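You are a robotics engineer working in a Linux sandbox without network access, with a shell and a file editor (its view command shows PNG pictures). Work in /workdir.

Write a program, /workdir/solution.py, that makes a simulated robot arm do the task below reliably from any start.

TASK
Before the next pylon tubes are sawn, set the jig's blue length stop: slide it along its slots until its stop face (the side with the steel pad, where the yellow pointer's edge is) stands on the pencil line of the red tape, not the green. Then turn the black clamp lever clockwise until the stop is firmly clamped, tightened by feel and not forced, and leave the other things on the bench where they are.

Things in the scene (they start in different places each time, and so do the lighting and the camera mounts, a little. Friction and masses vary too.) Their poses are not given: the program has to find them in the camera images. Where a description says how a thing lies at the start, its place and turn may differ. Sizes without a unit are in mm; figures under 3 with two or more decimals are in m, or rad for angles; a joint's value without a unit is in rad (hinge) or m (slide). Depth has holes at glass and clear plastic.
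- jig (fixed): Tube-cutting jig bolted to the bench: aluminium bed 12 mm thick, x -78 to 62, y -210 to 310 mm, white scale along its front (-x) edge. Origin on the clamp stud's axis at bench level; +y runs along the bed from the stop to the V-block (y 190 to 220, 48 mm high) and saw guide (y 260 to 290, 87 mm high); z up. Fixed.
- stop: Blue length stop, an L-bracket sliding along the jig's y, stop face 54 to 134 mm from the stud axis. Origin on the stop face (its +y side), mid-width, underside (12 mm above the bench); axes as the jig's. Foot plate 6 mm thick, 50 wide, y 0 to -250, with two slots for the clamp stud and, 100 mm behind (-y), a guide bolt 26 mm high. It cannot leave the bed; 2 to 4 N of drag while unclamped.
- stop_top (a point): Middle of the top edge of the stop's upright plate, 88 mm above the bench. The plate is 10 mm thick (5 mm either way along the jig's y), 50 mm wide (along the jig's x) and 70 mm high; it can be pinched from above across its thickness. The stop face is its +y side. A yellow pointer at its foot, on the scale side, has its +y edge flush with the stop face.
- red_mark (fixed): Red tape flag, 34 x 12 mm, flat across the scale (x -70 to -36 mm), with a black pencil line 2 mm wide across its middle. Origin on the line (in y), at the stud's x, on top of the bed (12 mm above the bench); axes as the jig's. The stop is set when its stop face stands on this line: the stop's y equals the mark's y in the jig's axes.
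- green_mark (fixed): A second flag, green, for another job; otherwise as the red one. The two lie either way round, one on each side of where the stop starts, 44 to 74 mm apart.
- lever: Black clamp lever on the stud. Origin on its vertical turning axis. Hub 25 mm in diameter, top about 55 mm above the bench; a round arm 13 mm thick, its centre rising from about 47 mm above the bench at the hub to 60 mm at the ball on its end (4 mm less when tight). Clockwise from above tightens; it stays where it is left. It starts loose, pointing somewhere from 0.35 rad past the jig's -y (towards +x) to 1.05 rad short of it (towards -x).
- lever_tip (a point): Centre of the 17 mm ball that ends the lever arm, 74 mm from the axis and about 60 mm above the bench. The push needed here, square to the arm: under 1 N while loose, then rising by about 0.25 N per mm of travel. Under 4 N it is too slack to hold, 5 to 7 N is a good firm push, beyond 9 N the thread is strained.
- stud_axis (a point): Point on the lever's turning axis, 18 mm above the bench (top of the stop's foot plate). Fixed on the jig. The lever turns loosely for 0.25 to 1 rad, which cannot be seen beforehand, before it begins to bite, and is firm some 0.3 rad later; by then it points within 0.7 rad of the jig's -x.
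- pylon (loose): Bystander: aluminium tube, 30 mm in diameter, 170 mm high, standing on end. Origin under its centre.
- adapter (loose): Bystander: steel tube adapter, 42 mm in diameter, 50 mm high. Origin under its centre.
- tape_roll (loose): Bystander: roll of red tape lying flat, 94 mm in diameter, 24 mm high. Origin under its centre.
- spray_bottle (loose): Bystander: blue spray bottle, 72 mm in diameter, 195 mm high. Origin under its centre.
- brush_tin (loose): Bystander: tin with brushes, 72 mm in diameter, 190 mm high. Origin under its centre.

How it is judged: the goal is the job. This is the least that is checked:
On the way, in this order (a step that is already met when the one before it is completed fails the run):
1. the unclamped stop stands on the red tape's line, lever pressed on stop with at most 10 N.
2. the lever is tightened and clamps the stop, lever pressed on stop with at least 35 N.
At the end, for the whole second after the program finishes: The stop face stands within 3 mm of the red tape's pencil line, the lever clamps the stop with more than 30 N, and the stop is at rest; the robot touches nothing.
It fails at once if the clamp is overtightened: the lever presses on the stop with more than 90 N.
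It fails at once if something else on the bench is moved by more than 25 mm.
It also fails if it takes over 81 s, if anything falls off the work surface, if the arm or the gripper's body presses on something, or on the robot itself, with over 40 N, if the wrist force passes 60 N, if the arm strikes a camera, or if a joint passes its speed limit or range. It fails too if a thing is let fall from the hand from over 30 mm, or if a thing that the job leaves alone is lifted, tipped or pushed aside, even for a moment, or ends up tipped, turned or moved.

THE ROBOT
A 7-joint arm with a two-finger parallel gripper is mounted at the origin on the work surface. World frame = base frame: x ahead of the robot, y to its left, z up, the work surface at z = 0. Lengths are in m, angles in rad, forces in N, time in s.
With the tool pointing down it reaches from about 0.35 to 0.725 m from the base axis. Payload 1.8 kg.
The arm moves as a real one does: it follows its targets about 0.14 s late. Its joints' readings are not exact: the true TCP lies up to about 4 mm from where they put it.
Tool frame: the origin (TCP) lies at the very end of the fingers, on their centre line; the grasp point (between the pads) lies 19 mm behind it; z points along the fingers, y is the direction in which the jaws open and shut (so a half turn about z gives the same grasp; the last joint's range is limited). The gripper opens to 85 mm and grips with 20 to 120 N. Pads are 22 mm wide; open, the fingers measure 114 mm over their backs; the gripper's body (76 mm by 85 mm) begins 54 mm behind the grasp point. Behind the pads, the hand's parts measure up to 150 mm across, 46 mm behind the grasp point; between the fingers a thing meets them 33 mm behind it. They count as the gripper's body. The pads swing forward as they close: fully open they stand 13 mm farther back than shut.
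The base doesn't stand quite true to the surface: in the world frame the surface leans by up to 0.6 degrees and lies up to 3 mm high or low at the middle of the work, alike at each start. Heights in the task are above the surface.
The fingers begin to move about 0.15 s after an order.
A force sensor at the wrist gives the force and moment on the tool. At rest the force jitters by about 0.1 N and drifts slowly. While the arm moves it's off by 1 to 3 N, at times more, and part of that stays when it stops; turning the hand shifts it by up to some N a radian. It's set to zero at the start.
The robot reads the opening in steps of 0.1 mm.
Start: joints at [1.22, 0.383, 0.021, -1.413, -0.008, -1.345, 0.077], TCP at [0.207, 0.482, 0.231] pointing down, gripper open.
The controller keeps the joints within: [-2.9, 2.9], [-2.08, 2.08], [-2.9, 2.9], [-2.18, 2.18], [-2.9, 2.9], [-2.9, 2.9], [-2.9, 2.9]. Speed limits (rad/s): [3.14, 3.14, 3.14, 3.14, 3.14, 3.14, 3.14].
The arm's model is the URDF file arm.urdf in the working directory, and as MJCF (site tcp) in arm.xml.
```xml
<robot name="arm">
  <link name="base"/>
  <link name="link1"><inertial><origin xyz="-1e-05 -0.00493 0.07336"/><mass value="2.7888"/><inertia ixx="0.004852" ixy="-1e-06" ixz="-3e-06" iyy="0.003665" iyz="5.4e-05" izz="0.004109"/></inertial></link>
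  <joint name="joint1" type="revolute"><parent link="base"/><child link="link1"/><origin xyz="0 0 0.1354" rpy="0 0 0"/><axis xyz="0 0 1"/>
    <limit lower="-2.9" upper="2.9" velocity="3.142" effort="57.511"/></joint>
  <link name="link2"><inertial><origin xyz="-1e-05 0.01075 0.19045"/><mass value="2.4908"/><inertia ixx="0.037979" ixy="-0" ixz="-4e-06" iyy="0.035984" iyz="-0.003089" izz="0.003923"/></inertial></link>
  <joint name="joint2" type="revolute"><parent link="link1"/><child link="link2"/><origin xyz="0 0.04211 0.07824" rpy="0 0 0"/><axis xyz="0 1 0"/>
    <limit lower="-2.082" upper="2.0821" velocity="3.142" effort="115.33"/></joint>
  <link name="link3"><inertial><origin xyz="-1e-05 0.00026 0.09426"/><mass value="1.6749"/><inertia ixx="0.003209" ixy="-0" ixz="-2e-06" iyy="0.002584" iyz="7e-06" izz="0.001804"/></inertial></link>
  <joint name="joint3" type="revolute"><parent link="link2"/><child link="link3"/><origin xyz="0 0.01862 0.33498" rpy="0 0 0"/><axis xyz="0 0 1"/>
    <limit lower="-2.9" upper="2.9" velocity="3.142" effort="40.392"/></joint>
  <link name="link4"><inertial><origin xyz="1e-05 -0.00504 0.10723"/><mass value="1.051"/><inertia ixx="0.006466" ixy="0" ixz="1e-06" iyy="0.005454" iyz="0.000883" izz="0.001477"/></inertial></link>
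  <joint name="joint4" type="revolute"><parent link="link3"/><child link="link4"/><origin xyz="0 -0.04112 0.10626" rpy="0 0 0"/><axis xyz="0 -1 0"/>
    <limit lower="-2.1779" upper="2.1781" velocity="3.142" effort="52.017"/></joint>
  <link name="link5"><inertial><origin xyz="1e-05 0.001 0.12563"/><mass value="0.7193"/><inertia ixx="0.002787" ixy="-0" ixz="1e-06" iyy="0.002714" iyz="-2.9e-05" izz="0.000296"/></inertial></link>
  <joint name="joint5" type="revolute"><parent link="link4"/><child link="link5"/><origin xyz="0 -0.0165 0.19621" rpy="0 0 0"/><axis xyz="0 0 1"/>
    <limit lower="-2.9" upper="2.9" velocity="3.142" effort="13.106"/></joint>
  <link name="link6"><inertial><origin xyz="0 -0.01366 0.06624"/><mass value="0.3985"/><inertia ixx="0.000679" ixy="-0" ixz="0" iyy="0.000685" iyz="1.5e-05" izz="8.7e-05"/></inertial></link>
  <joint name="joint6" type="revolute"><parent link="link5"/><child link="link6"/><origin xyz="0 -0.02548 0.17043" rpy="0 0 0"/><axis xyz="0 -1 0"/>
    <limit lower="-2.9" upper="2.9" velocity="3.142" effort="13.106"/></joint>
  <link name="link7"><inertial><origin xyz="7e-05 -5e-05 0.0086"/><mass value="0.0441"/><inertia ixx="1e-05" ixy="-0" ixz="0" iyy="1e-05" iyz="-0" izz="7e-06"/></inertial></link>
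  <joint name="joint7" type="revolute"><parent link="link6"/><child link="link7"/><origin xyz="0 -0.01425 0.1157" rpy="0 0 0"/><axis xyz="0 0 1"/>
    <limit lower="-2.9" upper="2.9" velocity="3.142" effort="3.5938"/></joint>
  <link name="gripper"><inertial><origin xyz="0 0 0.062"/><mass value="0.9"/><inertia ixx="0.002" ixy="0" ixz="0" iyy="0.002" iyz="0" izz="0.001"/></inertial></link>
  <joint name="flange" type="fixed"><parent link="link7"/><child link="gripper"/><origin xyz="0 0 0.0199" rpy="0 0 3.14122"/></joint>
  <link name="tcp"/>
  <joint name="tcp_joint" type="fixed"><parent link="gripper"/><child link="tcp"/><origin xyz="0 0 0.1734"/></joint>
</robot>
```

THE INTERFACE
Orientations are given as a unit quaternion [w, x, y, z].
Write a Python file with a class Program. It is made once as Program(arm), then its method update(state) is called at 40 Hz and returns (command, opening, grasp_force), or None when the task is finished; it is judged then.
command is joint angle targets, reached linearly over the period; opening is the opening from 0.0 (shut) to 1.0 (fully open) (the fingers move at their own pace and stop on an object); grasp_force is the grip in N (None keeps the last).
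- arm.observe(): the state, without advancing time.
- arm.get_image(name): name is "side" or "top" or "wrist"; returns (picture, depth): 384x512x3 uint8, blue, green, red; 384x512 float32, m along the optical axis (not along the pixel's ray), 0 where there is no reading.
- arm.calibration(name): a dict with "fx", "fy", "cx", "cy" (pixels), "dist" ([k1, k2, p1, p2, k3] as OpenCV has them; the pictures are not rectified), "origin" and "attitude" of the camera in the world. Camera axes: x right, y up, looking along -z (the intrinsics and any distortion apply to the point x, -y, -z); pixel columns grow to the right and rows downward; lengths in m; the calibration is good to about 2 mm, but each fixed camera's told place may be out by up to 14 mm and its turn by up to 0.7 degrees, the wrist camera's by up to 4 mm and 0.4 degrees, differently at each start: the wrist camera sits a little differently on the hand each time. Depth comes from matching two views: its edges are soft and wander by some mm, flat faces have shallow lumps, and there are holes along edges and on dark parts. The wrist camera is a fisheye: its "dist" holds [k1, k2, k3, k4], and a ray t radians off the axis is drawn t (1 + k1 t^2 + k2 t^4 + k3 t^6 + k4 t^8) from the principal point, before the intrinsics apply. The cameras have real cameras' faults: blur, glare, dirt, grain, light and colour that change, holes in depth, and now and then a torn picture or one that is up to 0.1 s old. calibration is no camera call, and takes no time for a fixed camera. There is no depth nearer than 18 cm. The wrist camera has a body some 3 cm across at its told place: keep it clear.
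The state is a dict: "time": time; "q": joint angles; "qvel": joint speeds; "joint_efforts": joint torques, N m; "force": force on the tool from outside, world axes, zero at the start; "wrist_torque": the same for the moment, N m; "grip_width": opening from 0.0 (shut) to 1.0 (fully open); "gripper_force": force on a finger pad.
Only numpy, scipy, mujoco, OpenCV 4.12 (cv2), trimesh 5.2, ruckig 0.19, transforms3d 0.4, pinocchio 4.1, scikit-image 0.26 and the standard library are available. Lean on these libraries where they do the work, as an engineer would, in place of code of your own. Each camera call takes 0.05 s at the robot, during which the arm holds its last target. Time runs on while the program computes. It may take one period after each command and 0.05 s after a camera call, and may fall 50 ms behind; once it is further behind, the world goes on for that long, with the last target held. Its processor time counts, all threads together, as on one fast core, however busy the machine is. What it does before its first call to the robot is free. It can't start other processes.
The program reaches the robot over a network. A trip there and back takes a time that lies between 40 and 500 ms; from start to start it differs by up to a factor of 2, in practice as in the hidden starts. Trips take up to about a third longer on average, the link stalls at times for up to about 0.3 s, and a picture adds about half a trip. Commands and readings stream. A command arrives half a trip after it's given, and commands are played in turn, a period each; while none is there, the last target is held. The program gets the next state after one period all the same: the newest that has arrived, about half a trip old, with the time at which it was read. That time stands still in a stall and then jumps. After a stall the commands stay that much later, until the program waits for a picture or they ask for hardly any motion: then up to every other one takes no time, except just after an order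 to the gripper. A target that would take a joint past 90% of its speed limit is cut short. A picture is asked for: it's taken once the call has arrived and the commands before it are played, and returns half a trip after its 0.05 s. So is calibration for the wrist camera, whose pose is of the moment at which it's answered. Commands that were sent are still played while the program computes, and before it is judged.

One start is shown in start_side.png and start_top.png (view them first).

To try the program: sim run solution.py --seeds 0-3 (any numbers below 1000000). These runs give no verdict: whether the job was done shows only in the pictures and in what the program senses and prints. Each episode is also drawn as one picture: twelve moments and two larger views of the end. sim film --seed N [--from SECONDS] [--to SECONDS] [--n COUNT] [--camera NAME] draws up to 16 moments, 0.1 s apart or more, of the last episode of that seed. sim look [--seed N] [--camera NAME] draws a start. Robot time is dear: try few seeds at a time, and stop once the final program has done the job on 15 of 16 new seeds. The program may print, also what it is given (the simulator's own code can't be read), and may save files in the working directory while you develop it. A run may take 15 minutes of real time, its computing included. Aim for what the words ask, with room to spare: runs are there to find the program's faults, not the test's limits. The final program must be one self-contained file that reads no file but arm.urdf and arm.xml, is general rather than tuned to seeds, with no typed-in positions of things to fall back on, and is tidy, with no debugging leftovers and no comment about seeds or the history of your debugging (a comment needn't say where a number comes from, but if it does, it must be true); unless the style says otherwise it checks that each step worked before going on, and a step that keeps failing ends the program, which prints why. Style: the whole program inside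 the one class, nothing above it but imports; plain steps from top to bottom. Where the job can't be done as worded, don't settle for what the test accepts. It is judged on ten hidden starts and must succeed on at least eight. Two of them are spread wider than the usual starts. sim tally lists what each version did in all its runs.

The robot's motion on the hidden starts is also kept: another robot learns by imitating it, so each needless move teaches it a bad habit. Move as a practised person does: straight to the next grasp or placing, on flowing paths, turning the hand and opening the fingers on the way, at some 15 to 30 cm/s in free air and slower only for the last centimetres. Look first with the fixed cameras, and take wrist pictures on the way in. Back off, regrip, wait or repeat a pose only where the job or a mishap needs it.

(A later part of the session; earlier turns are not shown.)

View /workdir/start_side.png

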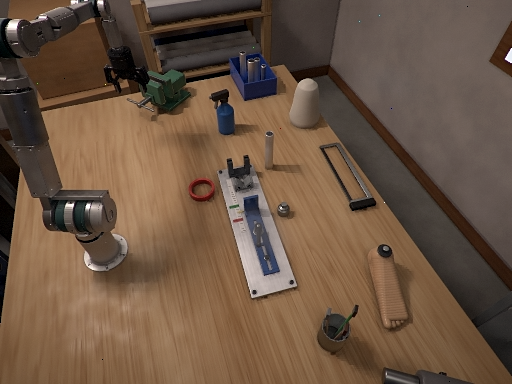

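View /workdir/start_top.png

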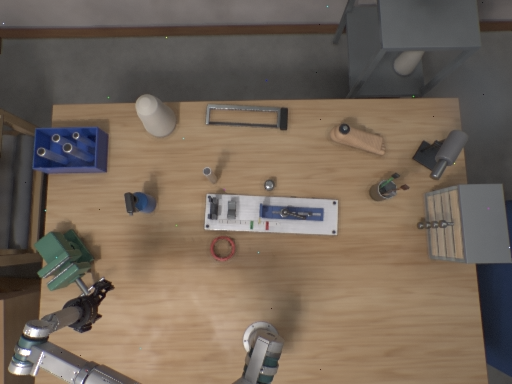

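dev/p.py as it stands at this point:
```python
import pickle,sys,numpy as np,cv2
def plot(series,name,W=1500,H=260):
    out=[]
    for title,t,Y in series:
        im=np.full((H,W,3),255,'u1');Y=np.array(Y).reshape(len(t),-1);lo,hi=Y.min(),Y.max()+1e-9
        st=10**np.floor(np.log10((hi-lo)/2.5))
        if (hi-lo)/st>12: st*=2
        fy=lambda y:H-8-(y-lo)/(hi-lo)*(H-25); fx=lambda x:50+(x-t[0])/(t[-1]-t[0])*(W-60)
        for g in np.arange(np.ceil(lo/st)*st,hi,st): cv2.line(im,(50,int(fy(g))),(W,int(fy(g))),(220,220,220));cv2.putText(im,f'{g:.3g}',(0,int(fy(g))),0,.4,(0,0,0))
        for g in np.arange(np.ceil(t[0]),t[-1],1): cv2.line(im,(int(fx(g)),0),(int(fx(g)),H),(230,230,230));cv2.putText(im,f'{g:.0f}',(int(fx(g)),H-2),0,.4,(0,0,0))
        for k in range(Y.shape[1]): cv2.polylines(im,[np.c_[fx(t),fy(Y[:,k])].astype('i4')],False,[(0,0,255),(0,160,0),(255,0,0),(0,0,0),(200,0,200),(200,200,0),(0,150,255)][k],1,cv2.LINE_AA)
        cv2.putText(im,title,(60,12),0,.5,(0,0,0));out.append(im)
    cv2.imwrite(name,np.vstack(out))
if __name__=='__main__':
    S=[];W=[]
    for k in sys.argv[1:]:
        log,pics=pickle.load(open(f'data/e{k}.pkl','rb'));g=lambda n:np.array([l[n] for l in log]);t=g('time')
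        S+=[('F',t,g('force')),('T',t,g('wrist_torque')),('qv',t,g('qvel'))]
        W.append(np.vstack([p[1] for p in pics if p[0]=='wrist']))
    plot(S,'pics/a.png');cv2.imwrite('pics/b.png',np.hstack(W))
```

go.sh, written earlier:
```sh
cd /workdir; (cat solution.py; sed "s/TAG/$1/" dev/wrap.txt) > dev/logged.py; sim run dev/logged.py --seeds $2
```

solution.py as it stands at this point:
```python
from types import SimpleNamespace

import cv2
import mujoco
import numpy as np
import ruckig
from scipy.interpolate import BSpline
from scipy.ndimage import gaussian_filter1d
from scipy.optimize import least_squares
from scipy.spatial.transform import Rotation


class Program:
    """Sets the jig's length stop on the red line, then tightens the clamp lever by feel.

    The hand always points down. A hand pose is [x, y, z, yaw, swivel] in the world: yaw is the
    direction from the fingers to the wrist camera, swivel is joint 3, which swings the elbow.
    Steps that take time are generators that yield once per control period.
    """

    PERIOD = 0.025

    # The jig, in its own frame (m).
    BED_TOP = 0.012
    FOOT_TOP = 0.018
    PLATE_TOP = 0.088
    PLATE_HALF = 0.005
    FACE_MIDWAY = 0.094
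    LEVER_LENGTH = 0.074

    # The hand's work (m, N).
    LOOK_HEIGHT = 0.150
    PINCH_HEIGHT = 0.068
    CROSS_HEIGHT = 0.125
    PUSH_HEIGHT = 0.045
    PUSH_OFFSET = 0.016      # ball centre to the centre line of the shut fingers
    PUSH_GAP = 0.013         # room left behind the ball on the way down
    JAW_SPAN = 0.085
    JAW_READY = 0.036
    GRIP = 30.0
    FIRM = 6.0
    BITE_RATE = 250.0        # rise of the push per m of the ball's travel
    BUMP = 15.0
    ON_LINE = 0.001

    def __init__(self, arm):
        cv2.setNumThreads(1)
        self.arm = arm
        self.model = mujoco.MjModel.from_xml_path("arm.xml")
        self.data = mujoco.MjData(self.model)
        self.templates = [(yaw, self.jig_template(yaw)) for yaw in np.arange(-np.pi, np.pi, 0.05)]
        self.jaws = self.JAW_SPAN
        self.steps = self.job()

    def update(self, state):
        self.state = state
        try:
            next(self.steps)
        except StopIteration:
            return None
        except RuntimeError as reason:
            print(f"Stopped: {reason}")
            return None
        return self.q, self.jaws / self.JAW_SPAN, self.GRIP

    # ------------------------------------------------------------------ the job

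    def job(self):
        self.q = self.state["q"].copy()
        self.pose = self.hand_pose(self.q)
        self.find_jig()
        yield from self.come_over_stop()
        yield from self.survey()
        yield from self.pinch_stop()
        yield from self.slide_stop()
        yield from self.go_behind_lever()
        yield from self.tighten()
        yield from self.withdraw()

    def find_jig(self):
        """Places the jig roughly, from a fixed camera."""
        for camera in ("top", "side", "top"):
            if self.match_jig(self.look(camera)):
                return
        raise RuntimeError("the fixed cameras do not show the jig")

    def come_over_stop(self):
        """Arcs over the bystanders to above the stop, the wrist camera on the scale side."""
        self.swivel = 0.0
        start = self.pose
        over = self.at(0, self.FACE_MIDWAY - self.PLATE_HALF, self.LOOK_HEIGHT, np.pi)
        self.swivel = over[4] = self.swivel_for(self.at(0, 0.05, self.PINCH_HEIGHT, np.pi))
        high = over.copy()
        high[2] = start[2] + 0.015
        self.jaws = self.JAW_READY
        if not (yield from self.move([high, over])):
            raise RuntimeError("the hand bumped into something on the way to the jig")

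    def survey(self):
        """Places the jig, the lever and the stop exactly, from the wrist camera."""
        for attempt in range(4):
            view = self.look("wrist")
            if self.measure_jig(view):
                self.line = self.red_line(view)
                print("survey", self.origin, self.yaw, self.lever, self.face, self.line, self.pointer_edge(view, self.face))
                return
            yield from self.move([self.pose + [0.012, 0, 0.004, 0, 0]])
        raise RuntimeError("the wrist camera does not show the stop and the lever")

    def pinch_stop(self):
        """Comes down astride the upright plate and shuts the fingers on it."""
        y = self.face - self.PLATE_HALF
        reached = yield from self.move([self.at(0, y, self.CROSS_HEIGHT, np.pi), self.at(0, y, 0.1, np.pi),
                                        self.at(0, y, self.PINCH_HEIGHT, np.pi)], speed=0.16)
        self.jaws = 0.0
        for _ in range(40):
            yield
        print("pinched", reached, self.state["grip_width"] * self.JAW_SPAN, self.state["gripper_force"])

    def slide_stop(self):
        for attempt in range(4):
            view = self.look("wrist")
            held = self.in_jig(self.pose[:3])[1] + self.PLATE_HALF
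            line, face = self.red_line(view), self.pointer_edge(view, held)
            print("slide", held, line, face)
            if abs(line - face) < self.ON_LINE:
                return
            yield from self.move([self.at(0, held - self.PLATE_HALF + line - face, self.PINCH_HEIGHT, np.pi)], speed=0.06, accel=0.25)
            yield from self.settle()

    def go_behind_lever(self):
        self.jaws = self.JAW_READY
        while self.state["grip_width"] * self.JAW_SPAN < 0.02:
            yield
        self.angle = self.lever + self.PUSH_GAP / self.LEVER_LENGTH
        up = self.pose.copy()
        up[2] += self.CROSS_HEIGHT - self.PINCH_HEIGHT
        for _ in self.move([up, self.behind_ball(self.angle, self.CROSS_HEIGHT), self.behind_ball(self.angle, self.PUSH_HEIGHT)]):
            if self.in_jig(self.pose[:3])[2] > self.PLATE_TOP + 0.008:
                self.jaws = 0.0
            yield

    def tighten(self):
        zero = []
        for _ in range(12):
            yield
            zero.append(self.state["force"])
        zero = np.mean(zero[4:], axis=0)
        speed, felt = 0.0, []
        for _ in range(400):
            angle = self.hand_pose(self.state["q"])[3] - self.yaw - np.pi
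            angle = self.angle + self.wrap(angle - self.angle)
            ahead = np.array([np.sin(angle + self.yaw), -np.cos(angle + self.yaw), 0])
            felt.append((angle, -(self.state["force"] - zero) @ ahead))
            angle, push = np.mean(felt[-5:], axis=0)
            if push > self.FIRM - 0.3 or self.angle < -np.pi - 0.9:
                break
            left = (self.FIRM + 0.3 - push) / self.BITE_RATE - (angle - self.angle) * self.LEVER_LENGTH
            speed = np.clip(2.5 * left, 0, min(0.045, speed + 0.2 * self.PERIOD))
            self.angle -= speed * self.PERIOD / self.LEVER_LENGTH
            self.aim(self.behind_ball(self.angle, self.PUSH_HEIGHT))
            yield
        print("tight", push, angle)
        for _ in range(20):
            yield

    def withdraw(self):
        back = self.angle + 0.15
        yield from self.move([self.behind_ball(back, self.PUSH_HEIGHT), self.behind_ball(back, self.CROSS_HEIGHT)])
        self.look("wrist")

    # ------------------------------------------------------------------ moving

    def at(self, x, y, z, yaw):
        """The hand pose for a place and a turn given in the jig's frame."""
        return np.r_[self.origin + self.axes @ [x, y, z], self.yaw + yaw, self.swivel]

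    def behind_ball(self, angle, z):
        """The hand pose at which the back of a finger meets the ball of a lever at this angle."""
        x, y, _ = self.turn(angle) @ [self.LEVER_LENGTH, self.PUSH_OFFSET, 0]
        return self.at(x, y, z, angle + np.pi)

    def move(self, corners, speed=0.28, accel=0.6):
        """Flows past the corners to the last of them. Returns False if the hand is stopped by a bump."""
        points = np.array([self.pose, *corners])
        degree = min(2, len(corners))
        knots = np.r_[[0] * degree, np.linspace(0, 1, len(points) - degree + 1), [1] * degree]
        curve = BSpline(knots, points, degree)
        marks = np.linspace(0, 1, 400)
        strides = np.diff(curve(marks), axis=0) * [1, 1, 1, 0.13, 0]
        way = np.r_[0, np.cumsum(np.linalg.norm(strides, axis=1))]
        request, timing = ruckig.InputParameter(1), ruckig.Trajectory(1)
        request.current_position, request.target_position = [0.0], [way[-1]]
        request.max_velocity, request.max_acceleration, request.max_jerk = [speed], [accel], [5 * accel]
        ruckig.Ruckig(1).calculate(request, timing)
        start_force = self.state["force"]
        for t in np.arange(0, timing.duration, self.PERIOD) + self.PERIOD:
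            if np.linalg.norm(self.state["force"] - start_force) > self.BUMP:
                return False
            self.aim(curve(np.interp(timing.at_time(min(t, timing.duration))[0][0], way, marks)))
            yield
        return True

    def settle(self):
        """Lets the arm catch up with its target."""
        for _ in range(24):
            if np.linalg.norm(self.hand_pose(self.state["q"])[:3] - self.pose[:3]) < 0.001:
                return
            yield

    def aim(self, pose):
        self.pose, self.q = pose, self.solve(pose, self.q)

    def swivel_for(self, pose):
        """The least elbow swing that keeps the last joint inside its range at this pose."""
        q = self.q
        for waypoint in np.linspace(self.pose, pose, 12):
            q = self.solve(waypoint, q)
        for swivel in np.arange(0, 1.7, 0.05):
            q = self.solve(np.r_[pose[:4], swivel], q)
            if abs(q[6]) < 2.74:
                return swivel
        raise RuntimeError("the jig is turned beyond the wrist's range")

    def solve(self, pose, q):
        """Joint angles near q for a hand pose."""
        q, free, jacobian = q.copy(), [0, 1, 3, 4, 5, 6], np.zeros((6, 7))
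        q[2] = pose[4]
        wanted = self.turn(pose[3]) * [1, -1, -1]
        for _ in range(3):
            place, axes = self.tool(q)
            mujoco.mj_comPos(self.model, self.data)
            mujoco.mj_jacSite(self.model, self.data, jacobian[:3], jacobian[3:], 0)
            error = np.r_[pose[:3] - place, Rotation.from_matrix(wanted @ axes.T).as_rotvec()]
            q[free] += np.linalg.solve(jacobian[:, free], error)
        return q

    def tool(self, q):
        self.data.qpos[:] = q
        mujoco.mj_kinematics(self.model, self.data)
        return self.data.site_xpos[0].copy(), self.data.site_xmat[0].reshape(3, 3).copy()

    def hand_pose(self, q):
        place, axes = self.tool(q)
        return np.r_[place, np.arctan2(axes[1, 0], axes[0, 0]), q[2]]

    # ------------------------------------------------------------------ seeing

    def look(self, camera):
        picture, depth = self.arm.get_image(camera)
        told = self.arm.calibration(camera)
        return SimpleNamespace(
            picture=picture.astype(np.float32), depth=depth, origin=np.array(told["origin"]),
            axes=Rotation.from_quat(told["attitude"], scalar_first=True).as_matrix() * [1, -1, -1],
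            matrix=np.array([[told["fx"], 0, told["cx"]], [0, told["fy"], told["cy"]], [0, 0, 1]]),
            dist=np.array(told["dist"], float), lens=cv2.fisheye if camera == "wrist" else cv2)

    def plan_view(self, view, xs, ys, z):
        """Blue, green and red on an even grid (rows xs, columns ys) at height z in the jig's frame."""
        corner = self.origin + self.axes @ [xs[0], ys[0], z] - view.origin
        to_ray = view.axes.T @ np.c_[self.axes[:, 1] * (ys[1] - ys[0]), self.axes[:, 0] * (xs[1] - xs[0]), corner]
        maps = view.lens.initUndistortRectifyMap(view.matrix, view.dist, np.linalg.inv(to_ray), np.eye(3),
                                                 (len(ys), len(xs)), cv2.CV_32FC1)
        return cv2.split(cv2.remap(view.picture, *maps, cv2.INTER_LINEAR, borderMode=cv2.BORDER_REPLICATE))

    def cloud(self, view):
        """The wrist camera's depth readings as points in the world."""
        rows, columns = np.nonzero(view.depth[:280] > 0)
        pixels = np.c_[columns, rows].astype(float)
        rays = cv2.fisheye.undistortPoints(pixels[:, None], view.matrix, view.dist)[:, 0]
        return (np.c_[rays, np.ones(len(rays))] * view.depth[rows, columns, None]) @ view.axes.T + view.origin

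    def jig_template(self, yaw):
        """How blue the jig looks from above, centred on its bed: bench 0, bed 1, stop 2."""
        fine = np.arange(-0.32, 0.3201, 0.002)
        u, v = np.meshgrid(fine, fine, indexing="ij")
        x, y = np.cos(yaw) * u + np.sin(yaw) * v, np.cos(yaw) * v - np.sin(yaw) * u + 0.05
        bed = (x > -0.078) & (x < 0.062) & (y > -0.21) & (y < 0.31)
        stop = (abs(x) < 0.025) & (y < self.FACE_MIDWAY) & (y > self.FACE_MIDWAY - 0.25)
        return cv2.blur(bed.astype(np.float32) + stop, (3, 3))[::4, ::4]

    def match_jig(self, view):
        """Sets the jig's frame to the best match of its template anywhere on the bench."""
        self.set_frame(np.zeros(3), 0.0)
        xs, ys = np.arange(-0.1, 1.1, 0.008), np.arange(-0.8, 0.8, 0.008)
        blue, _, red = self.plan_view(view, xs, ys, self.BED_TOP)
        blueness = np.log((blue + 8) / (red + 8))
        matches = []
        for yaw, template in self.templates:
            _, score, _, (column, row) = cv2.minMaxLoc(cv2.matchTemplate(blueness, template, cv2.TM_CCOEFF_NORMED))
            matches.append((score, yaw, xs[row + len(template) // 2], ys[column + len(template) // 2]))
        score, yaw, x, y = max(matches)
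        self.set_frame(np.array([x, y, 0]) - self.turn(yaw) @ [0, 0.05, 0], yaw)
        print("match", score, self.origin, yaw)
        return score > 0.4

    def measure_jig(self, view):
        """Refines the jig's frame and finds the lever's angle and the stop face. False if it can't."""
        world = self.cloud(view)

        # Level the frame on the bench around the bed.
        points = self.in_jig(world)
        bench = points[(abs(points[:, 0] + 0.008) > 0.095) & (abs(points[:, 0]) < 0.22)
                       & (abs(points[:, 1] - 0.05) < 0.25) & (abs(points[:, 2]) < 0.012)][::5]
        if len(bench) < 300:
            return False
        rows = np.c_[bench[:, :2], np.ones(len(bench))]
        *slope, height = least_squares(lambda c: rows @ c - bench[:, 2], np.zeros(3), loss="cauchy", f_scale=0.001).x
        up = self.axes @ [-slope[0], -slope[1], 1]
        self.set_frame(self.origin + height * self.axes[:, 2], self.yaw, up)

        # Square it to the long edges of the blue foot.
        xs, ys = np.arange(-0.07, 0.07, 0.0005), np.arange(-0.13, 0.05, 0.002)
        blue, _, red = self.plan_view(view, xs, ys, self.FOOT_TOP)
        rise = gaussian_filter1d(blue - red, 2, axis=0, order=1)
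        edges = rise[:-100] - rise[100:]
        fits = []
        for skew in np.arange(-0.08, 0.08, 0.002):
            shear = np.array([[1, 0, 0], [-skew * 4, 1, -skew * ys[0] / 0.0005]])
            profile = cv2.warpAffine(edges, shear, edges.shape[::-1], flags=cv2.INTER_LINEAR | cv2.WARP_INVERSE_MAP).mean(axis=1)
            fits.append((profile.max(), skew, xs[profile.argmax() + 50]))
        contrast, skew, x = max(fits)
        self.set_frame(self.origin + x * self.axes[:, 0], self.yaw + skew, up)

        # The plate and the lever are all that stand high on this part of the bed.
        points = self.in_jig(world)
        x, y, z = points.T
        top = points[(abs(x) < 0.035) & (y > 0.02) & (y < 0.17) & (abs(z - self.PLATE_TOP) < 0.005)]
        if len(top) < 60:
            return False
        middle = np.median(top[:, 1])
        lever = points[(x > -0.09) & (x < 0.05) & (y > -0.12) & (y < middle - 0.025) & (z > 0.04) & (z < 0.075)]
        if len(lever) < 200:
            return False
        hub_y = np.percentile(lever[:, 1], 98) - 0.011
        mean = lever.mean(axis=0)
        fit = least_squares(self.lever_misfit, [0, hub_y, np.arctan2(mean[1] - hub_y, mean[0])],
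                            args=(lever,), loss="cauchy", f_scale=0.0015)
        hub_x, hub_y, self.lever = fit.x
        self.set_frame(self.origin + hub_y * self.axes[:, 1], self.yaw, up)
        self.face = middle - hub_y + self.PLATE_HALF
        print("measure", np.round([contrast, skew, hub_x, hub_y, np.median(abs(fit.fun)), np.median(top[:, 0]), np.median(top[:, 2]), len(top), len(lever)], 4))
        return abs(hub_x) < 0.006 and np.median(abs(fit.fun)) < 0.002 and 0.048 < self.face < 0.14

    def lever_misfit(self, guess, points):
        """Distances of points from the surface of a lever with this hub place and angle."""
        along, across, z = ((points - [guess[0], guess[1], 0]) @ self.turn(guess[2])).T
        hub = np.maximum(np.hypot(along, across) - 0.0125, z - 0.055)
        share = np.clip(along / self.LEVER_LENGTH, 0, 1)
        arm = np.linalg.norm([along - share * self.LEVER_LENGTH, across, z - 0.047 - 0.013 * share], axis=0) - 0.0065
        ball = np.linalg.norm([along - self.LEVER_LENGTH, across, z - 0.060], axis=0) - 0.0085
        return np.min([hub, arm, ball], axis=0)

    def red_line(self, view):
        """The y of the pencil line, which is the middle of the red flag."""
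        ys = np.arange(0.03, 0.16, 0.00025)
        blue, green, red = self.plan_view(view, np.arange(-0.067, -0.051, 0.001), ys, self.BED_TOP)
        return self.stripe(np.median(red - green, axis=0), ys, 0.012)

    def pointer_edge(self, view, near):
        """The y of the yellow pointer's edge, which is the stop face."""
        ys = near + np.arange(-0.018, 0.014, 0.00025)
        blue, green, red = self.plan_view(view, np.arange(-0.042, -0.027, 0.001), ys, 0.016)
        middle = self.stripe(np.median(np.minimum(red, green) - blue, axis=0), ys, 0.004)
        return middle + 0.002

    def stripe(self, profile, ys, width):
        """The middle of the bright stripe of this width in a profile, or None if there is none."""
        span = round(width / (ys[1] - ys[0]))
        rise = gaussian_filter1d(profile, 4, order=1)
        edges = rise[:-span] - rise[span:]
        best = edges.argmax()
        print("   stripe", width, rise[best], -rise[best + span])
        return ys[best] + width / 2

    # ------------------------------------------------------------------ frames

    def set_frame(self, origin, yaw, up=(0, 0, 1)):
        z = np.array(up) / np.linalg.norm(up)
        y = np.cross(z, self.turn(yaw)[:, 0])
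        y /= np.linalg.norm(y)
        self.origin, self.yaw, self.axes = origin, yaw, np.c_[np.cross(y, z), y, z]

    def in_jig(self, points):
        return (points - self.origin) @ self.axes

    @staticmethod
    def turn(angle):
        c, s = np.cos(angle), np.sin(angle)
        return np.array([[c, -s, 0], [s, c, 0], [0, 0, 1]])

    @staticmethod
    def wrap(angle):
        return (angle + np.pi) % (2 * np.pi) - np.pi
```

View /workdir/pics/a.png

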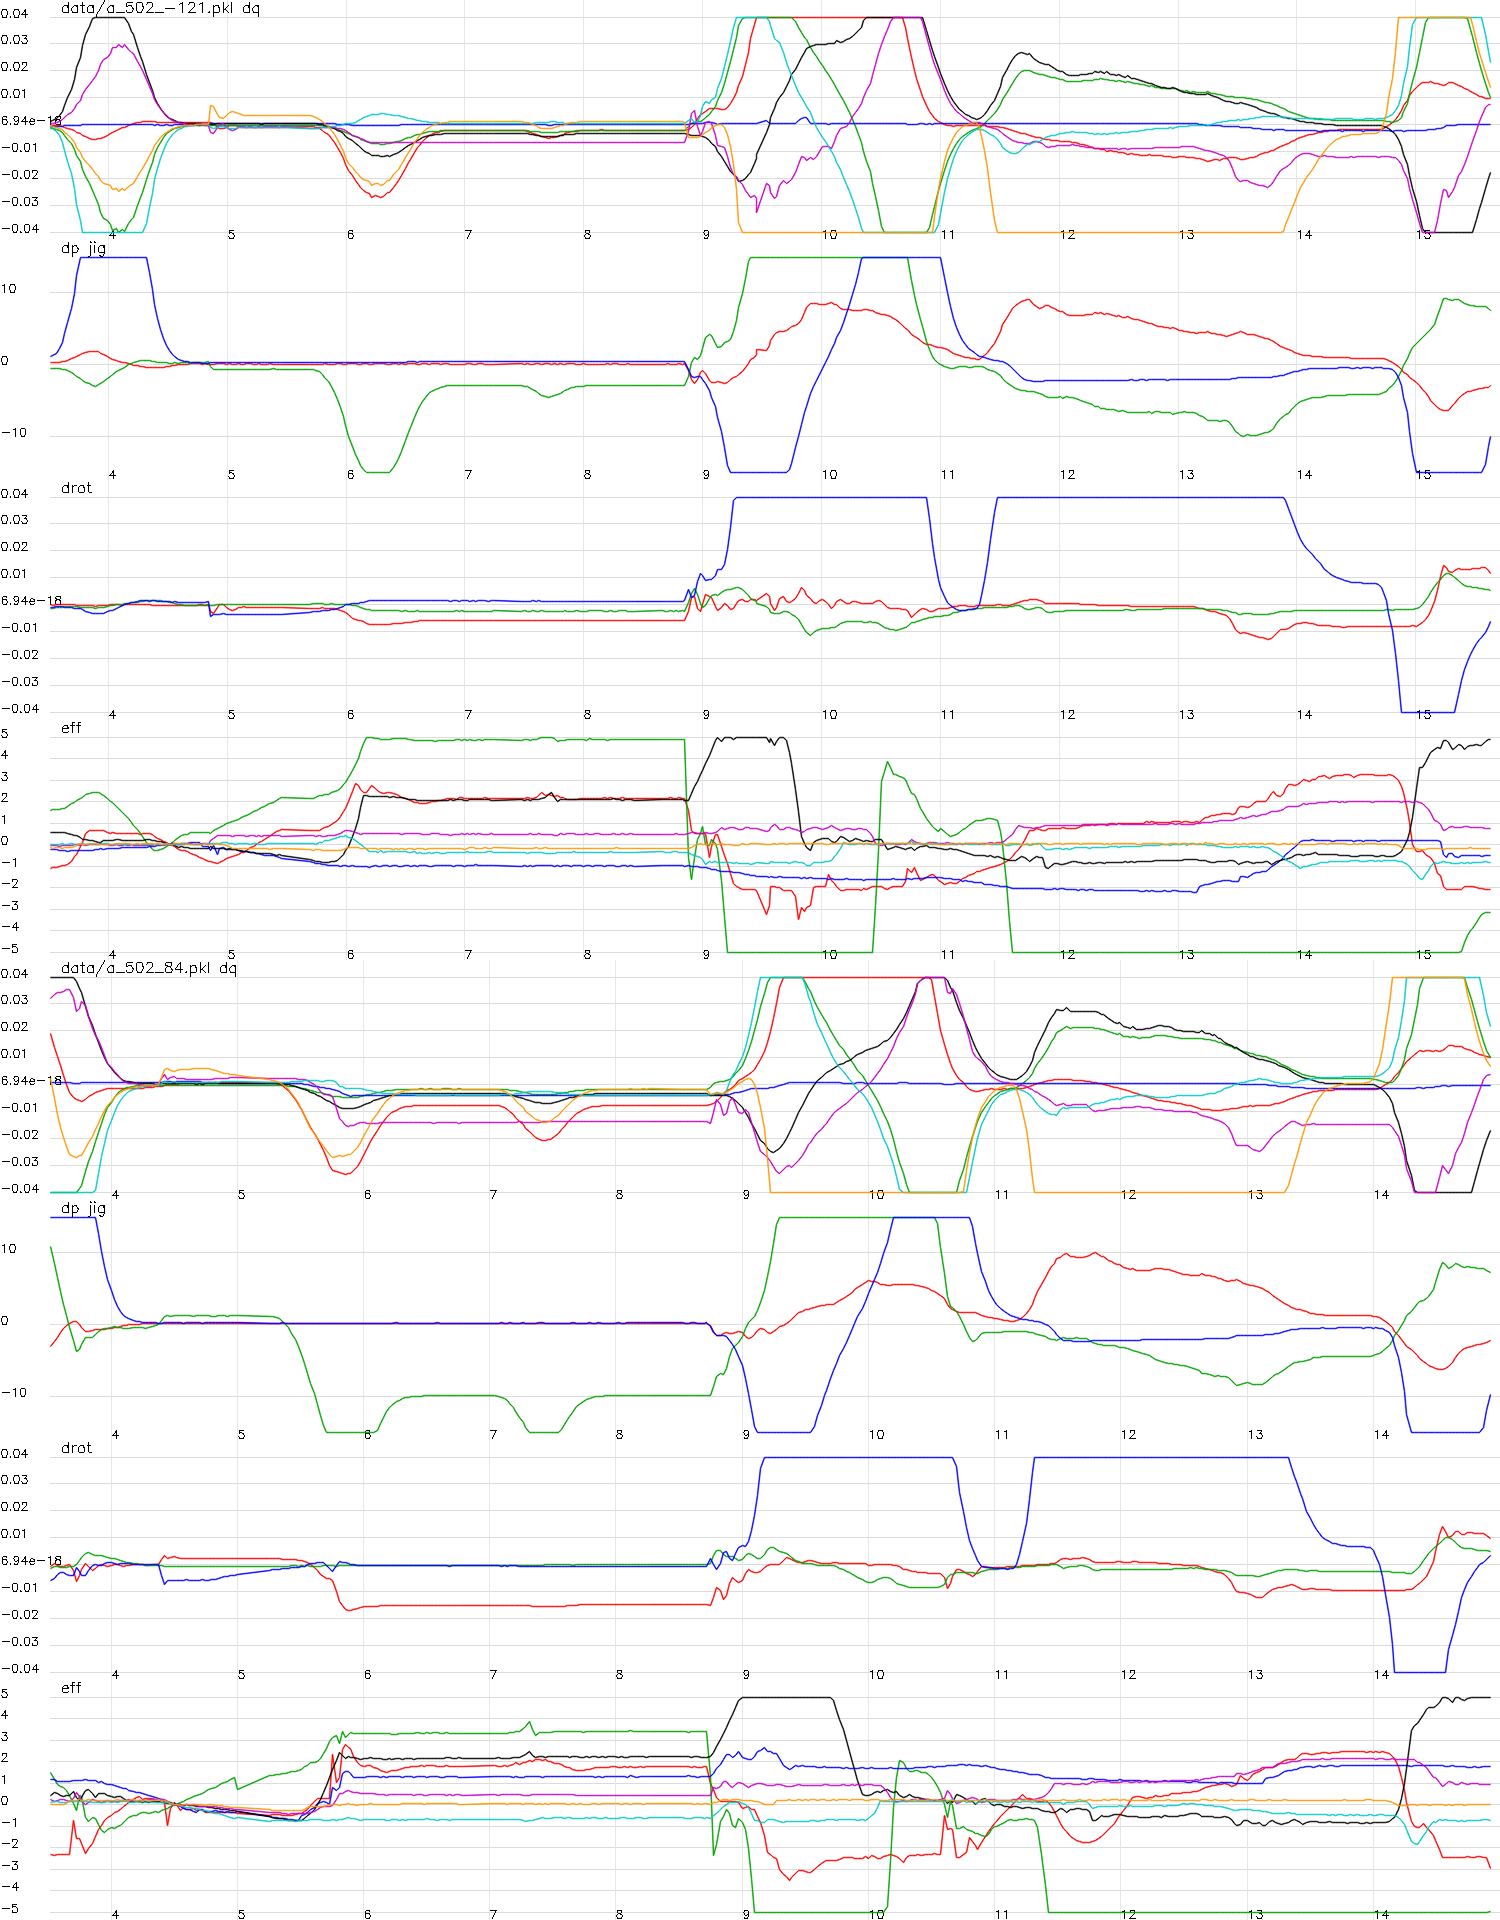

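```bash
cd /workdir; cat > dev/m.py <<'E'
import sys,glob;sys.path[:0]=['.','dev']
from solution import *; import pickle; from p import plot
np.set_printoptions(precision=3,suppress=True,linewidth=200)
P=Program(None);S=[];W=[]
for f in sorted(glob.glob(f'data/{sys.argv[1]}*.pkl')):
    log,views,(P.origin,P.yaw,P.axes)=pickle.load(open(f,'rb'));log=[l for l in log if l['step'] in('tighten','withdraw')];g=lambda n:np.array([l[n] for l in log]);t=g('time')
    R=np.array([P.tool(q)[1] for q in g('q')]);p=P.in_jig(np.array([P.tool(q)[0] for q in g('q')]))
    F=np.einsum('nij,ni->nj',R,g('force'));T=np.einsum('nij,ni->nj',R,g('wrist_torque'))
    s=-np.unwrap(np.arctan2(p[:,1],p[:,0]))*74; s-=s[0]
    i=np.argmax(g('step')=='withdraw')
    dF=F[i-10:i].mean(0)-F[-10:].mean(0);dT=T[i-10:i].mean(0)-T[-10:].mean(0);print(dF,dT,(-dT[0]+.0075*dF[2]*np.array([-1,0,1]))/dF[1])
    k=(T[:i,0]<-.3)&(T[:i,0]>-1.);print('slope',np.polyfit(s[:i][k],-T[:i,0][k],1)[0],np.polyfit(s[:i][k],F[:i,1][k],1)[0])
    S.append((f,s[:i],np.c_[F[:i],-T[:i,0]/.18]))
plot(S,'pics/a.png',H=400)
E
python dev/m.py a_
```

View /workdir/pics/a.png

```text
[1.038 5.793 6.409] [-1.097  0.226 -0.006] [0.181 0.189 0.198]
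slope 0.053929864527238594 0.2875545444739235
[1.108 5.789 6.816] [-1.13   0.2    0.009] [0.186 0.195 0.204]
slope 0.05363961687731213 0.25225180126422175
```

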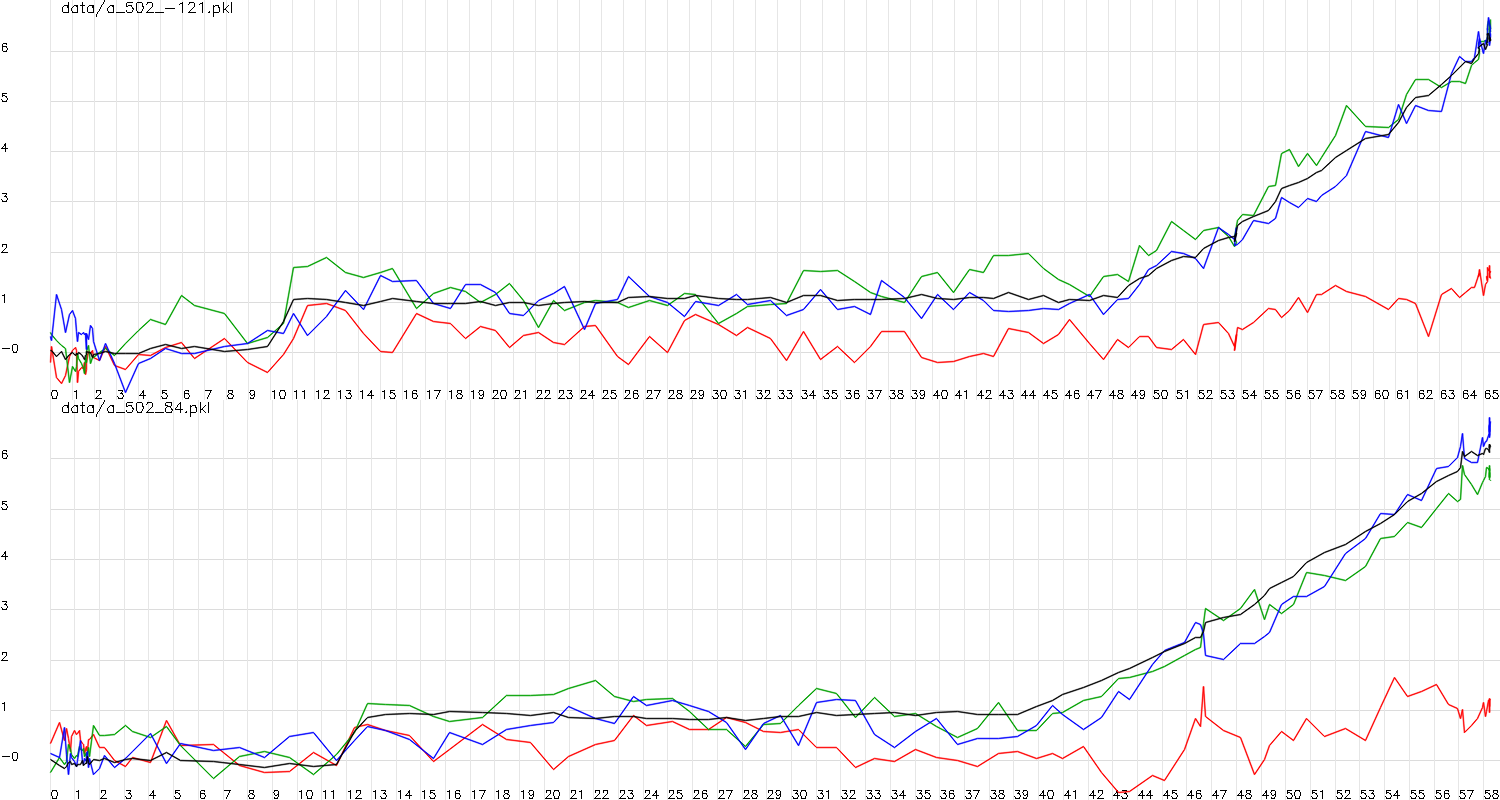

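```bash
cd /workdir; cat > dev/ed.py <<'E'
s=open('solution.py').read()
a=s.index('    def job(self):'); b=s.index('    # ------------------------------------------------------------------ moving')
s=s[:a]+'''    def job(self):
        self.q = self.state["q"].copy()
        self.pose = self.hand_pose()
        self.find_jig()
        yield from self.come_over_stop()
        yield from self.pinch_stop()
        yield from self.set_stop()
        yield from self.let_go()
        yield from self.clamp()
        yield from self.withdraw()

    def find_jig(self):
        """Places the jig roughly, from a fixed camera."""
        for camera in ("top", "side", "top"):
            if self.match_jig(self.look(camera)):
                return
        raise RuntimeError("the fixed cameras do not show the jig")

    def come_over_stop(self):
        """Arcs over the bystanders to above the stop, with the wrist camera on the scale side."""
        self.swivel = self.swivel_for(self.at(0, 0.05, self.PINCH_HEIGHT, np.pi))
        over = self.at(0, self.FACE_MIDWAY - self.PLATE_HALF, self.LOOK_HEIGHT, np.pi)
        high = over.copy()
        high[2] = self.pose[2] + 0.015
        self.jaws = self.JAW_READY
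        if not (yield from self.move([high, over])):
            raise RuntimeError("the hand bumped into something on the way to the jig")

    def survey(self):
        """Places the jig, the lever, the stop and the red line exactly, from the wrist camera."""
        for _ in range(self.TRIES):
            yield from self.settle()
            view = self.look("wrist")
            if self.measure_jig(view):
                self.line = self.red_line(view)
                print("survey", self.lever, self.face, self.line, self.pointer_edge(view, self.face))
                if self.line is not None:
                    return
            yield from self.move([self.pose + [-0.02, 0, 0.005, 0, 0]])
        raise RuntimeError("the wrist camera does not show the stop, the lever and the red flag")

    def pinch_stop(self):
        """Comes down astride the upright plate and shuts the fingers on it."""
        for _ in range(self.TRIES):
            yield from self.survey()
            y = self.face - self.PLATE_HALF
            heights = (self.CROSS_HEIGHT, self.PLATE_TOP + 0.012, self.PINCH_HEIGHT)
            if (yield from self.move([self.at(0, y, z, np.pi) for z in heights], speed=0.16)):
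                self.jaws = 0.0
                gripped = yield from self.wait_for(lambda: self.state["gripper_force"] > self.GRIP / 2, 1.5)
                if gripped and abs(self.gap() - 2 * self.PLATE_HALF) < 0.004:
                    return
            yield from self.let_go()
            yield from self.move([self.at(0, y, self.LOOK_HEIGHT, np.pi)], guarded=False)
        raise RuntimeError("the fingers do not get hold of the stop's plate")

    def set_stop(self):
        """Slides the stop until the wrist camera shows its pointer on the red line."""
        lead = self.PLATE_HALF
        for slides_left in range(self.TRIES + 1, -1, -1):
            view = self.look("wrist")
            hand = self.hand_y()
            line, face = self.red_line(view), self.pointer_edge(view, hand + lead)
            print("slide", np.round([hand + 0.005, line or 0, face or 0, self.in_jig(self.pose[:3])[1] - hand], 4))
            if line is not None:
                self.line = line
            if face is not None:
                lead = face - hand
            miss = self.line - (hand + lead)
            if abs(miss) < self.ON_LINE:
                return
            if slides_left:
                yield from self.slide_to(hand + miss)
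        raise RuntimeError(f"the stop stays {1000 * abs(miss):.1f} mm off the red line")

    def slide_to(self, goal):
        """Steers by the joint readings, since the arm gives way by some mm under the drag."""
        side = np.sign(goal - self.hand_y())
        y, speed, start_force = self.in_jig(self.pose[:3])[1], 0.0, self.state["force"]
        for _ in range(round(6 / self.PERIOD)):
            left = side * (goal - self.hand_y())
            if left < 0.001 or abs((self.state["force"] - start_force) @ self.axes[:, 1]) > self.BUMP:
                break
            wanted = 0.0 if self.link_stalled() else np.clip(2 * left, 0.005, 0.055)
            speed = min(wanted, speed + 0.3 * self.PERIOD)
            y += side * speed * self.PERIOD
            self.aim(self.at(0, y, self.PINCH_HEIGHT, np.pi))
            yield
        for _ in range(5):
            yield

    def let_go(self):
        """Opens the fingers and takes the strain off the arm, so that the hand stays where it is."""
        self.jaws = self.JAW_READY
        for pose in np.linspace(self.pose, np.r_[self.hand_pose()[:3], self.pose[3:]], 8)[1:]:
            self.aim(pose)
            yield
        if not (yield from self.wait_for(lambda: self.gap() > 0.014, 1.5)):
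            raise RuntimeError("the fingers do not open")

    def clamp(self):
        """Pushes the lever round until it is firm, and looks for it again if the finger misses it."""
        for _ in range(self.TRIES):
            if (yield from self.go_behind_lever()) and (yield from self.tighten()):
                return
            yield from self.move([self.behind_ball(self.angle, self.LOOK_HEIGHT)], guarded=False)
            yield from self.settle()
            if not self.measure_lever(self.look("wrist")):
                raise RuntimeError("the wrist camera does not show the lever")
        raise RuntimeError("the lever does not come firm")

    def go_behind_lever(self):
        """Hops to the slack side of the lever's ball, shutting the fingers once they are clear."""
        self.angle = self.lever + self.PUSH_GAP / self.LEVER_LENGTH
        up = self.pose.copy()
        up[2] = self.at(0, 0, self.CROSS_HEIGHT, 0)[2]
        corners = [up, self.behind_ball(self.angle, self.CROSS_HEIGHT), self.behind_ball(self.angle, self.PUSH_HEIGHT)]
        return (yield from self.move(corners, shut_above=self.PLATE_TOP + 0.008))

    def tighten(self):
        """Follows the ball's circle, slowing as the push rises. False if the lever never bites.

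        The push is read from the moment at the wrist, which is much steadier than the force. The
        target never leads the hand by more than the travel still needed, however late the readings.
        """
        zero = np.median([state["wrist_torque"] for state in self.recent], axis=0)
        speed, felt = 0.0, deque(maxlen=3)
        for _ in range(round(12 / self.PERIOD)):
            yaw = self.hand_pose()[3]
            lag = self.wrap(yaw - self.pose[3]) * self.LEVER_LENGTH
            felt.append((zero - self.state["wrist_torque"]) @ self.turn(yaw)[:, 0] / self.SENSOR_TO_BALL)
            push = np.median(felt)
            if push > self.FIRM:
                break
            if self.angle < -np.pi - 1.0:
                return False
            left = (self.FIRM + 0.6 - push) / self.BITE_RATE - lag
            speed = np.clip(3 * left, 0, min(0.05, speed + 0.2 * self.PERIOD))
            self.angle -= speed * self.PERIOD / self.LEVER_LENGTH
            self.aim(self.behind_ball(self.angle, self.PUSH_HEIGHT))
            yield
        print("tight", push, self.angle)
        if push < self.FIRM or self.angle > -np.pi + 1.0:
            raise RuntimeError(f"the lever is stuck at a push of {push:.1f} N")
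        return True

    def withdraw(self):
        """Eases off the ball and rises clear."""
        back = self.angle + 0.2
        heights = (self.PUSH_HEIGHT, self.PUSH_HEIGHT + 0.015, self.CROSS_HEIGHT)
        yield from self.move([self.behind_ball(back, z) for z in heights], speed=0.2, guarded=False)
        yield from self.settle()

'''+s[b:]
def rep(x,y):
    global s
    assert s.count(x)==1,x
    s=s.replace(x,y)
rep('from types','from collections import deque\nfrom types')
rep('''        self.jaws = self.JAW_SPAN
''','''        self.jaws = self.JAW_SPAN
        self.swivel = 0.0
        self.recent = deque(maxlen=16)
''')
rep('''        self.state = state
''','''        self.state = state
        self.recent.append(state)
''')
rep('''    BITE_RATE = 250.0        # rise of the push per m of the ball's travel
    BUMP = 15.0
    ON_LINE = 0.001
''','''    BITE_RATE = 280.0        # rise of the push per m of the ball's travel
    SENSOR_TO_BALL = 0.19    # moment at the wrist per N of push
    BUMP = 18.0
    ON_LINE = 0.0012
    TRIES = 3
''')
rep('speed=0.28, accel=0.6):','speed=0.28, guarded=True, shut_above=np.inf):')
rep('[speed], [accel], [5 * accel]','[speed], [0.6], [3.0]')
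rep('if np.linalg.norm(self.state["force"] - start','if guarded and np.linalg.norm(self.state["force"] - start')
rep('''way, marks)))
''','''way, marks)))
            if self.in_jig(self.pose[:3])[2] > shut_above:
                self.jaws = 0.0
''')
a=s.index('    def settle'); b=s.index('    def aim')
s=s[:a]+'''    def wait_for(self, condition, seconds):
        for _ in range(round(seconds / self.PERIOD)):
            if condition():
                return True
            yield
        return False

    def settle(self):
        """Lets the arm catch up with its target."""
        yield from self.wait_for(lambda: np.linalg.norm(self.hand_pose()[:3] - self.pose[:3]) < 0.004, 0.6)

'''+s[b:]
rep('''    def hand_pose(self, q):
        place, axes = self.tool(q)
        return np.r_[place, np.arctan2(axes[1, 0], axes[0, 0]), q[2]]
''','''    # ------------------------------------------------------------------ feeling

    def hand_pose(self):
        place, axes = self.tool(self.state["q"])
        return np.r_[place, np.arctan2(axes[1, 0], axes[0, 0]), self.state["q"][2]]

    def hand_y(self):
        return self.in_jig(self.hand_pose()[:3])[1]

    def gap(self):
        return self.state["grip_width"] * self.JAW_SPAN

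    def link_stalled(self):
        return self.recent[-4]["time"] == self.state["time"]
''')
rep('''            view = self.look("wrist")
            hand = self.hand_y()
''','''            view = self.look("wrist")
            self.state = self.arm.observe()
            hand = self.hand_y()
''')
a=s.index('        lever = points['); b=s.index('    def lever_misfit')
s=s[:a]+'''        lever = self.fit_lever(points[y < middle - 0.025])
        if lever is None:
            return False
        hub_y, self.lever = lever
        self.set_frame(self.origin + hub_y * self.axes[:, 1], self.yaw, up)
        self.face = middle - hub_y + self.PLATE_HALF
        print("measure", np.round([contrast, skew, hub_y, np.median(top[:, 0]), np.median(top[:, 2]), len(top)], 4).tolist())
        return 0.048 < self.face < 0.14

    def measure_lever(self, view):
        """Finds the lever's angle afresh. False if it can't."""
        points = self.in_jig(self.cloud(view))
        lever = self.fit_lever(points[(points[:, 1] < self.line - 0.02) | (points[:, 0] < -0.035)], hub_y=0.0)
        if lever is not None:
            self.lever = lever[1]
        return lever is not None

    def fit_lever(self, points, hub_y=None):
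        """The y of the lever's hub and its angle, or None if the points do not fit a lever."""
        x, y, z = points.T
        points = points[(x > -0.09) & (x < 0.05) & (abs(y) < 0.12) & (z > 0.04) & (z < 0.075)]
        if len(points) < 200:
            return None
        if hub_y is None:
            hub_y = np.percentile(points[:, 1], 98) - 0.011
        x, y, _ = points.mean(axis=0)
        angle = self.wrap(np.arctan2(y - hub_y, x) + np.pi) - np.pi
        fit = least_squares(self.lever_misfit, [0, hub_y, angle], args=(points,), loss="cauchy", f_scale=0.0015)
        print("   lever", fit.x, np.median(abs(fit.fun)), len(points))
        return fit.x[1:] if abs(fit.x[0]) < 0.008 and np.median(abs(fit.fun)) < 0.0025 else None

'''+s[b:]
rep('return middle + 0.002','return None if middle is None else middle + 0.002')
rep('''        return ys[best] + width / 2''','''        return ys[best] + width / 2 if min(rise[best], -rise[best + span]) > 0.5 else None''')
open('solution.py','w').write(s)
E
python dev/ed.py
cat >> dev/wrap.txt <<'E'
    def withdraw(s):
        yield from _P.withdraw(s)
        if INSPECT:
            s._done=s.state['time']; s.jaws=.036
            yield from s.move([s.at(0,s.line-.005,.125,np.pi),s.at(0,s.line-.005,.105,np.pi)])
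            for _ in range(15): yield
            v=s.look('wrist'); l,f=s.red_line(v),s.pointer_edge(v,s.line)
            print('FINAL miss mm',None if None in (l,f) else round(1e3*(f-l),2),'t',s._done)
E
sed -i 's/s\/TAG\/$1\//s\/TAG\/$1\/;s\/INSPECT\/${3:-1}\//' dev/go.sh; bash dev/go.sh b 1-6
```

```text
seed 1: ran (16.29 s, 0.11 s of it while the program computed)
  peaks (forces smoothed over 0.04 s; joint_speed as a share of its limit): {'wrist_N': 9.3, 'joint_speed': 0.53}
  printed:
    match 0.9349651336669922 [0.4863451  0.10308192 0.        ] 0.20840734641019498
       lever [ 3.07444693e-04 -2.19488210e-02 -2.11537732e+00] 0.0005886965853982781 853
    measure [13.0261, 0.02, -0.0219, -0.0029, 0.0879, 332.0]
       stripe 0.012 7.0304346 7.330693
       stripe 0.004 5.3335805 5.213067
    survey -2.115377315719337 0.09280412593981953 0.12150000000000008 0.09205412593981954
       stripe 0.012 8.767584 9.02347
       stripe 0.004 7.1044245 6.986738
    slide [ 0.0944  0.121   0.0911 -0.0016]
       stripe 0.012 8.765321 9.287847
       stripe 0.004 7.2044673 6.884729
    slide [0.1249 0.1208 0.1217 0.008 ]
    tight 6.010900656335454 -2.8247484721954055
       stripe 0.012 8.517002 8.915296
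       stripe 0.004 6.179845 6.548964
    FINAL miss mm 1.0 t 12.2917
    saved b_501_84
seed 2: ran (20.72 s, 0.1 s of it while the program computed)
  peaks (forces smoothed over 0.04 s; joint_speed as a share of its limit): {'wrist_N': 8.65, 'joint_speed': 0.6}
  printed:
    match 0.9483808875083923 [ 0.49047887 -0.18508511  0.        ] -0.1915926535898036
       lever [ 6.88273924e-04  2.42835596e-03 -1.84136555e+00] 0.0008594846306833061 844
    measure [12.2408, -0.014, 0.0024, -0.0031, 0.0874, 308.0]
       stripe 0.012 6.6651025 6.0441127
       stripe 0.004 5.490727 4.82366
    survey -1.8413655532749196 0.09351323317355928 0.05950000000000002 0.0935132331735593
       stripe 0.012 8.342707 8.0393095
       stripe 0.004 7.371438 6.7972155
    slide [0.093  0.0588 0.093  0.0005]
       stripe 0.012 8.123661 7.6172857
       stripe 0.004 7.464438 6.9818788
    slide [ 0.057   0.0588  0.057  -0.0018]
       stripe 0.012 8.274125 7.6869698
       stripe 0.004 7.654905 7.2509794
    slide [0.059  0.059  0.0592 0.0103]
    tight 6.06961317897177 -2.9038356656122124
       stripe 0.012 7.272509 7.0709305
       stripe 0.004 6.9718475 6.1693287
    FINAL miss mm 0.25 t 16.6083
    saved b_483_-181
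seed 3: ran (16.82 s, 0.12 s of it while the program computed)
  peaks (forces smoothed over 0.04 s; joint_speed as a share of its limit): {'wrist_N': 9.19, 'joint_speed': 0.51}
  printed:
    match 0.9340580701828003 [ 0.48691871 -0.04191474  0.        ] 0.058407346410195515
       lever [ 1.01971230e-03  1.57812186e-02 -1.88352963e+00] 0.0007426975212427101 820
    measure [15.9667, -0.014, 0.0158, -0.0047, 0.0881, 278.0]
       stripe 0.012 7.785479 7.620289
       stripe 0.004 5.478485 5.3192115
    survey -1.8835296286907077 0.0884038585337227 0.12250000000000008 0.08890385853372272
       stripe 0.012 8.417008 8.92292
       stripe 0.004 6.713604 6.48248
    slide [ 0.0889  0.1225  0.0884 -0.0005]
       stripe 0.012 9.353633 9.2362995
       stripe 0.004 7.484542 7.1489987
    slide [0.1234 0.1223 0.1232 0.0045]
    tight 6.046559106852491 -2.7720565524000578
       stripe 0.012 8.648968 8.404364
       stripe 0.004 6.3662558 6.0656834
    FINAL miss mm 1.0 t 12.85
    saved b_489_-26
seed 4: ran (16.57 s, 0.11 s of it while the program computed)
  peaks (forces smoothed over 0.04 s; joint_speed as a share of its limit): {'wrist_N': 9.45, 'joint_speed': 0.61}
  printed:
    match 0.9247398376464844 [0.48803753 0.03945209 0.        ] -0.24159265358980342
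       lever [ 5.20541600e-04 -4.99802435e-03 -2.07640107e+00] 0.0006268103840993411 799
    measure [15.284, 0.036, -0.005, -0.006, 0.088, 258.0]
       stripe 0.012 8.344791 7.461413
       stripe 0.004 5.573235 5.55813
    survey -2.0764010691697354 0.09604246706954975 0.07050000000000003 0.09579246706954976
       stripe 0.012 9.823664 9.097354
       stripe 0.004 7.4979696 7.760802
    slide [ 0.0963  0.0705  0.0958 -0.0002]
       stripe 0.012 9.423453 9.400703
       stripe 0.004 7.637878 7.9152474
    slide [ 0.0705  0.0705  0.07   -0.0051]
    tight 6.049011043233946 -2.82073786913813
       stripe 0.012 9.552346 9.452844
       stripe 0.004 6.5584064 6.3897004
    FINAL miss mm -0.75 t 12.6417
    saved b_497_32
seed 5: ran (20.6 s, 0.11 s of it while the program computed)
  peaks (forces smoothed over 0.04 s; joint_speed as a share of its limit): {'wrist_N': 11.63, 'joint_speed': 0.62}
  printed:
    match 0.898027777671814 [0.55942677 0.08620958 0.        ] -0.09159265358980395
       lever [ 1.11683233e-03  1.28863434e-02 -1.80128914e+00] 0.0007182806684228257 808
    measure [19.3909, -0.018, 0.0129, -0.0084, 0.0877, 224.0]
       stripe 0.012 7.80129 7.5558887
       stripe 0.004 5.509912 5.219357
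    survey -1.8012891436823812 0.08747829802869886 0.056000000000000015 0.08697829802869887
       stripe 0.012 9.700621 9.635934
       stripe 0.004 7.7657475 7.177092
    slide [0.086  0.0553 0.0867 0.0015]
       stripe 0.012 9.7254 9.954493
       stripe 0.004 7.956409 7.4809556
    slide [ 0.0538  0.0553  0.054  -0.0067]
       stripe 0.012 9.762156 9.46617
       stripe 0.004 8.206715 7.556601
    slide [0.0552 0.0555 0.0557 0.0064]
    tight 6.0622365150303885 -2.781063562275246
       stripe 0.012 9.461882 9.056657
       stripe 0.004 7.704016 6.676479
    FINAL miss mm 0.5 t 16.6833
    saved b_561_99
seed 6: ran (16.72 s, 0.11 s of it while the program computed)
  peaks (forces smoothed over 0.04 s; joint_speed as a share of its limit): {'wrist_N': 9.94, 'joint_speed': 0.55}
  printed:
    match 0.9222273826599121 [ 0.51392097 -0.01795676  0.        ] -0.04159265358980413
       lever [ 9.92985461e-04  3.99698880e-03 -2.13995179e+00] 0.0005693618335321999 885
    measure [10.5125, -0.02, 0.004, -0.0017, 0.0875, 253.0]
       stripe 0.012 7.3569875 7.6267805
       stripe 0.004 2.6610544 2.5972989
    survey -2.1399517889418243 0.09902582642930956 0.11625000000000008 0.09977582642930957
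       stripe 0.012 7.6127915 8.478726
       stripe 0.004 2.3165991 2.2873638
    slide [ 0.0995  0.1165  0.1002 -0.0005]
       stripe 0.012 5.7754846 7.2336607
       stripe 0.004 2.723258 2.3630233
    slide [0.1163 0.1168 0.117  0.0073]
    tight 6.023556761032962 -2.868453474255804
       stripe 0.012 6.0283847 6.2503653
       stripe 0.004 2.287666 2.1236742
    FINAL miss mm 0.5 t 12.7
    saved b_516_-14
seed 1 drawn, picture: /workdir/pics/film_14_1.png
seed 2 drawn, picture: /workdir/pics/film_14_2.png
seed 3 drawn, picture: /workdir/pics/film_14_3.png
seed 4 drawn, picture: /workdir/pics/film_14_4.png
seed 5 drawn, picture: /workdir/pics/film_14_5.png
seed 6 drawn, picture: /workdir/pics/film_14_6.png
6 run
```

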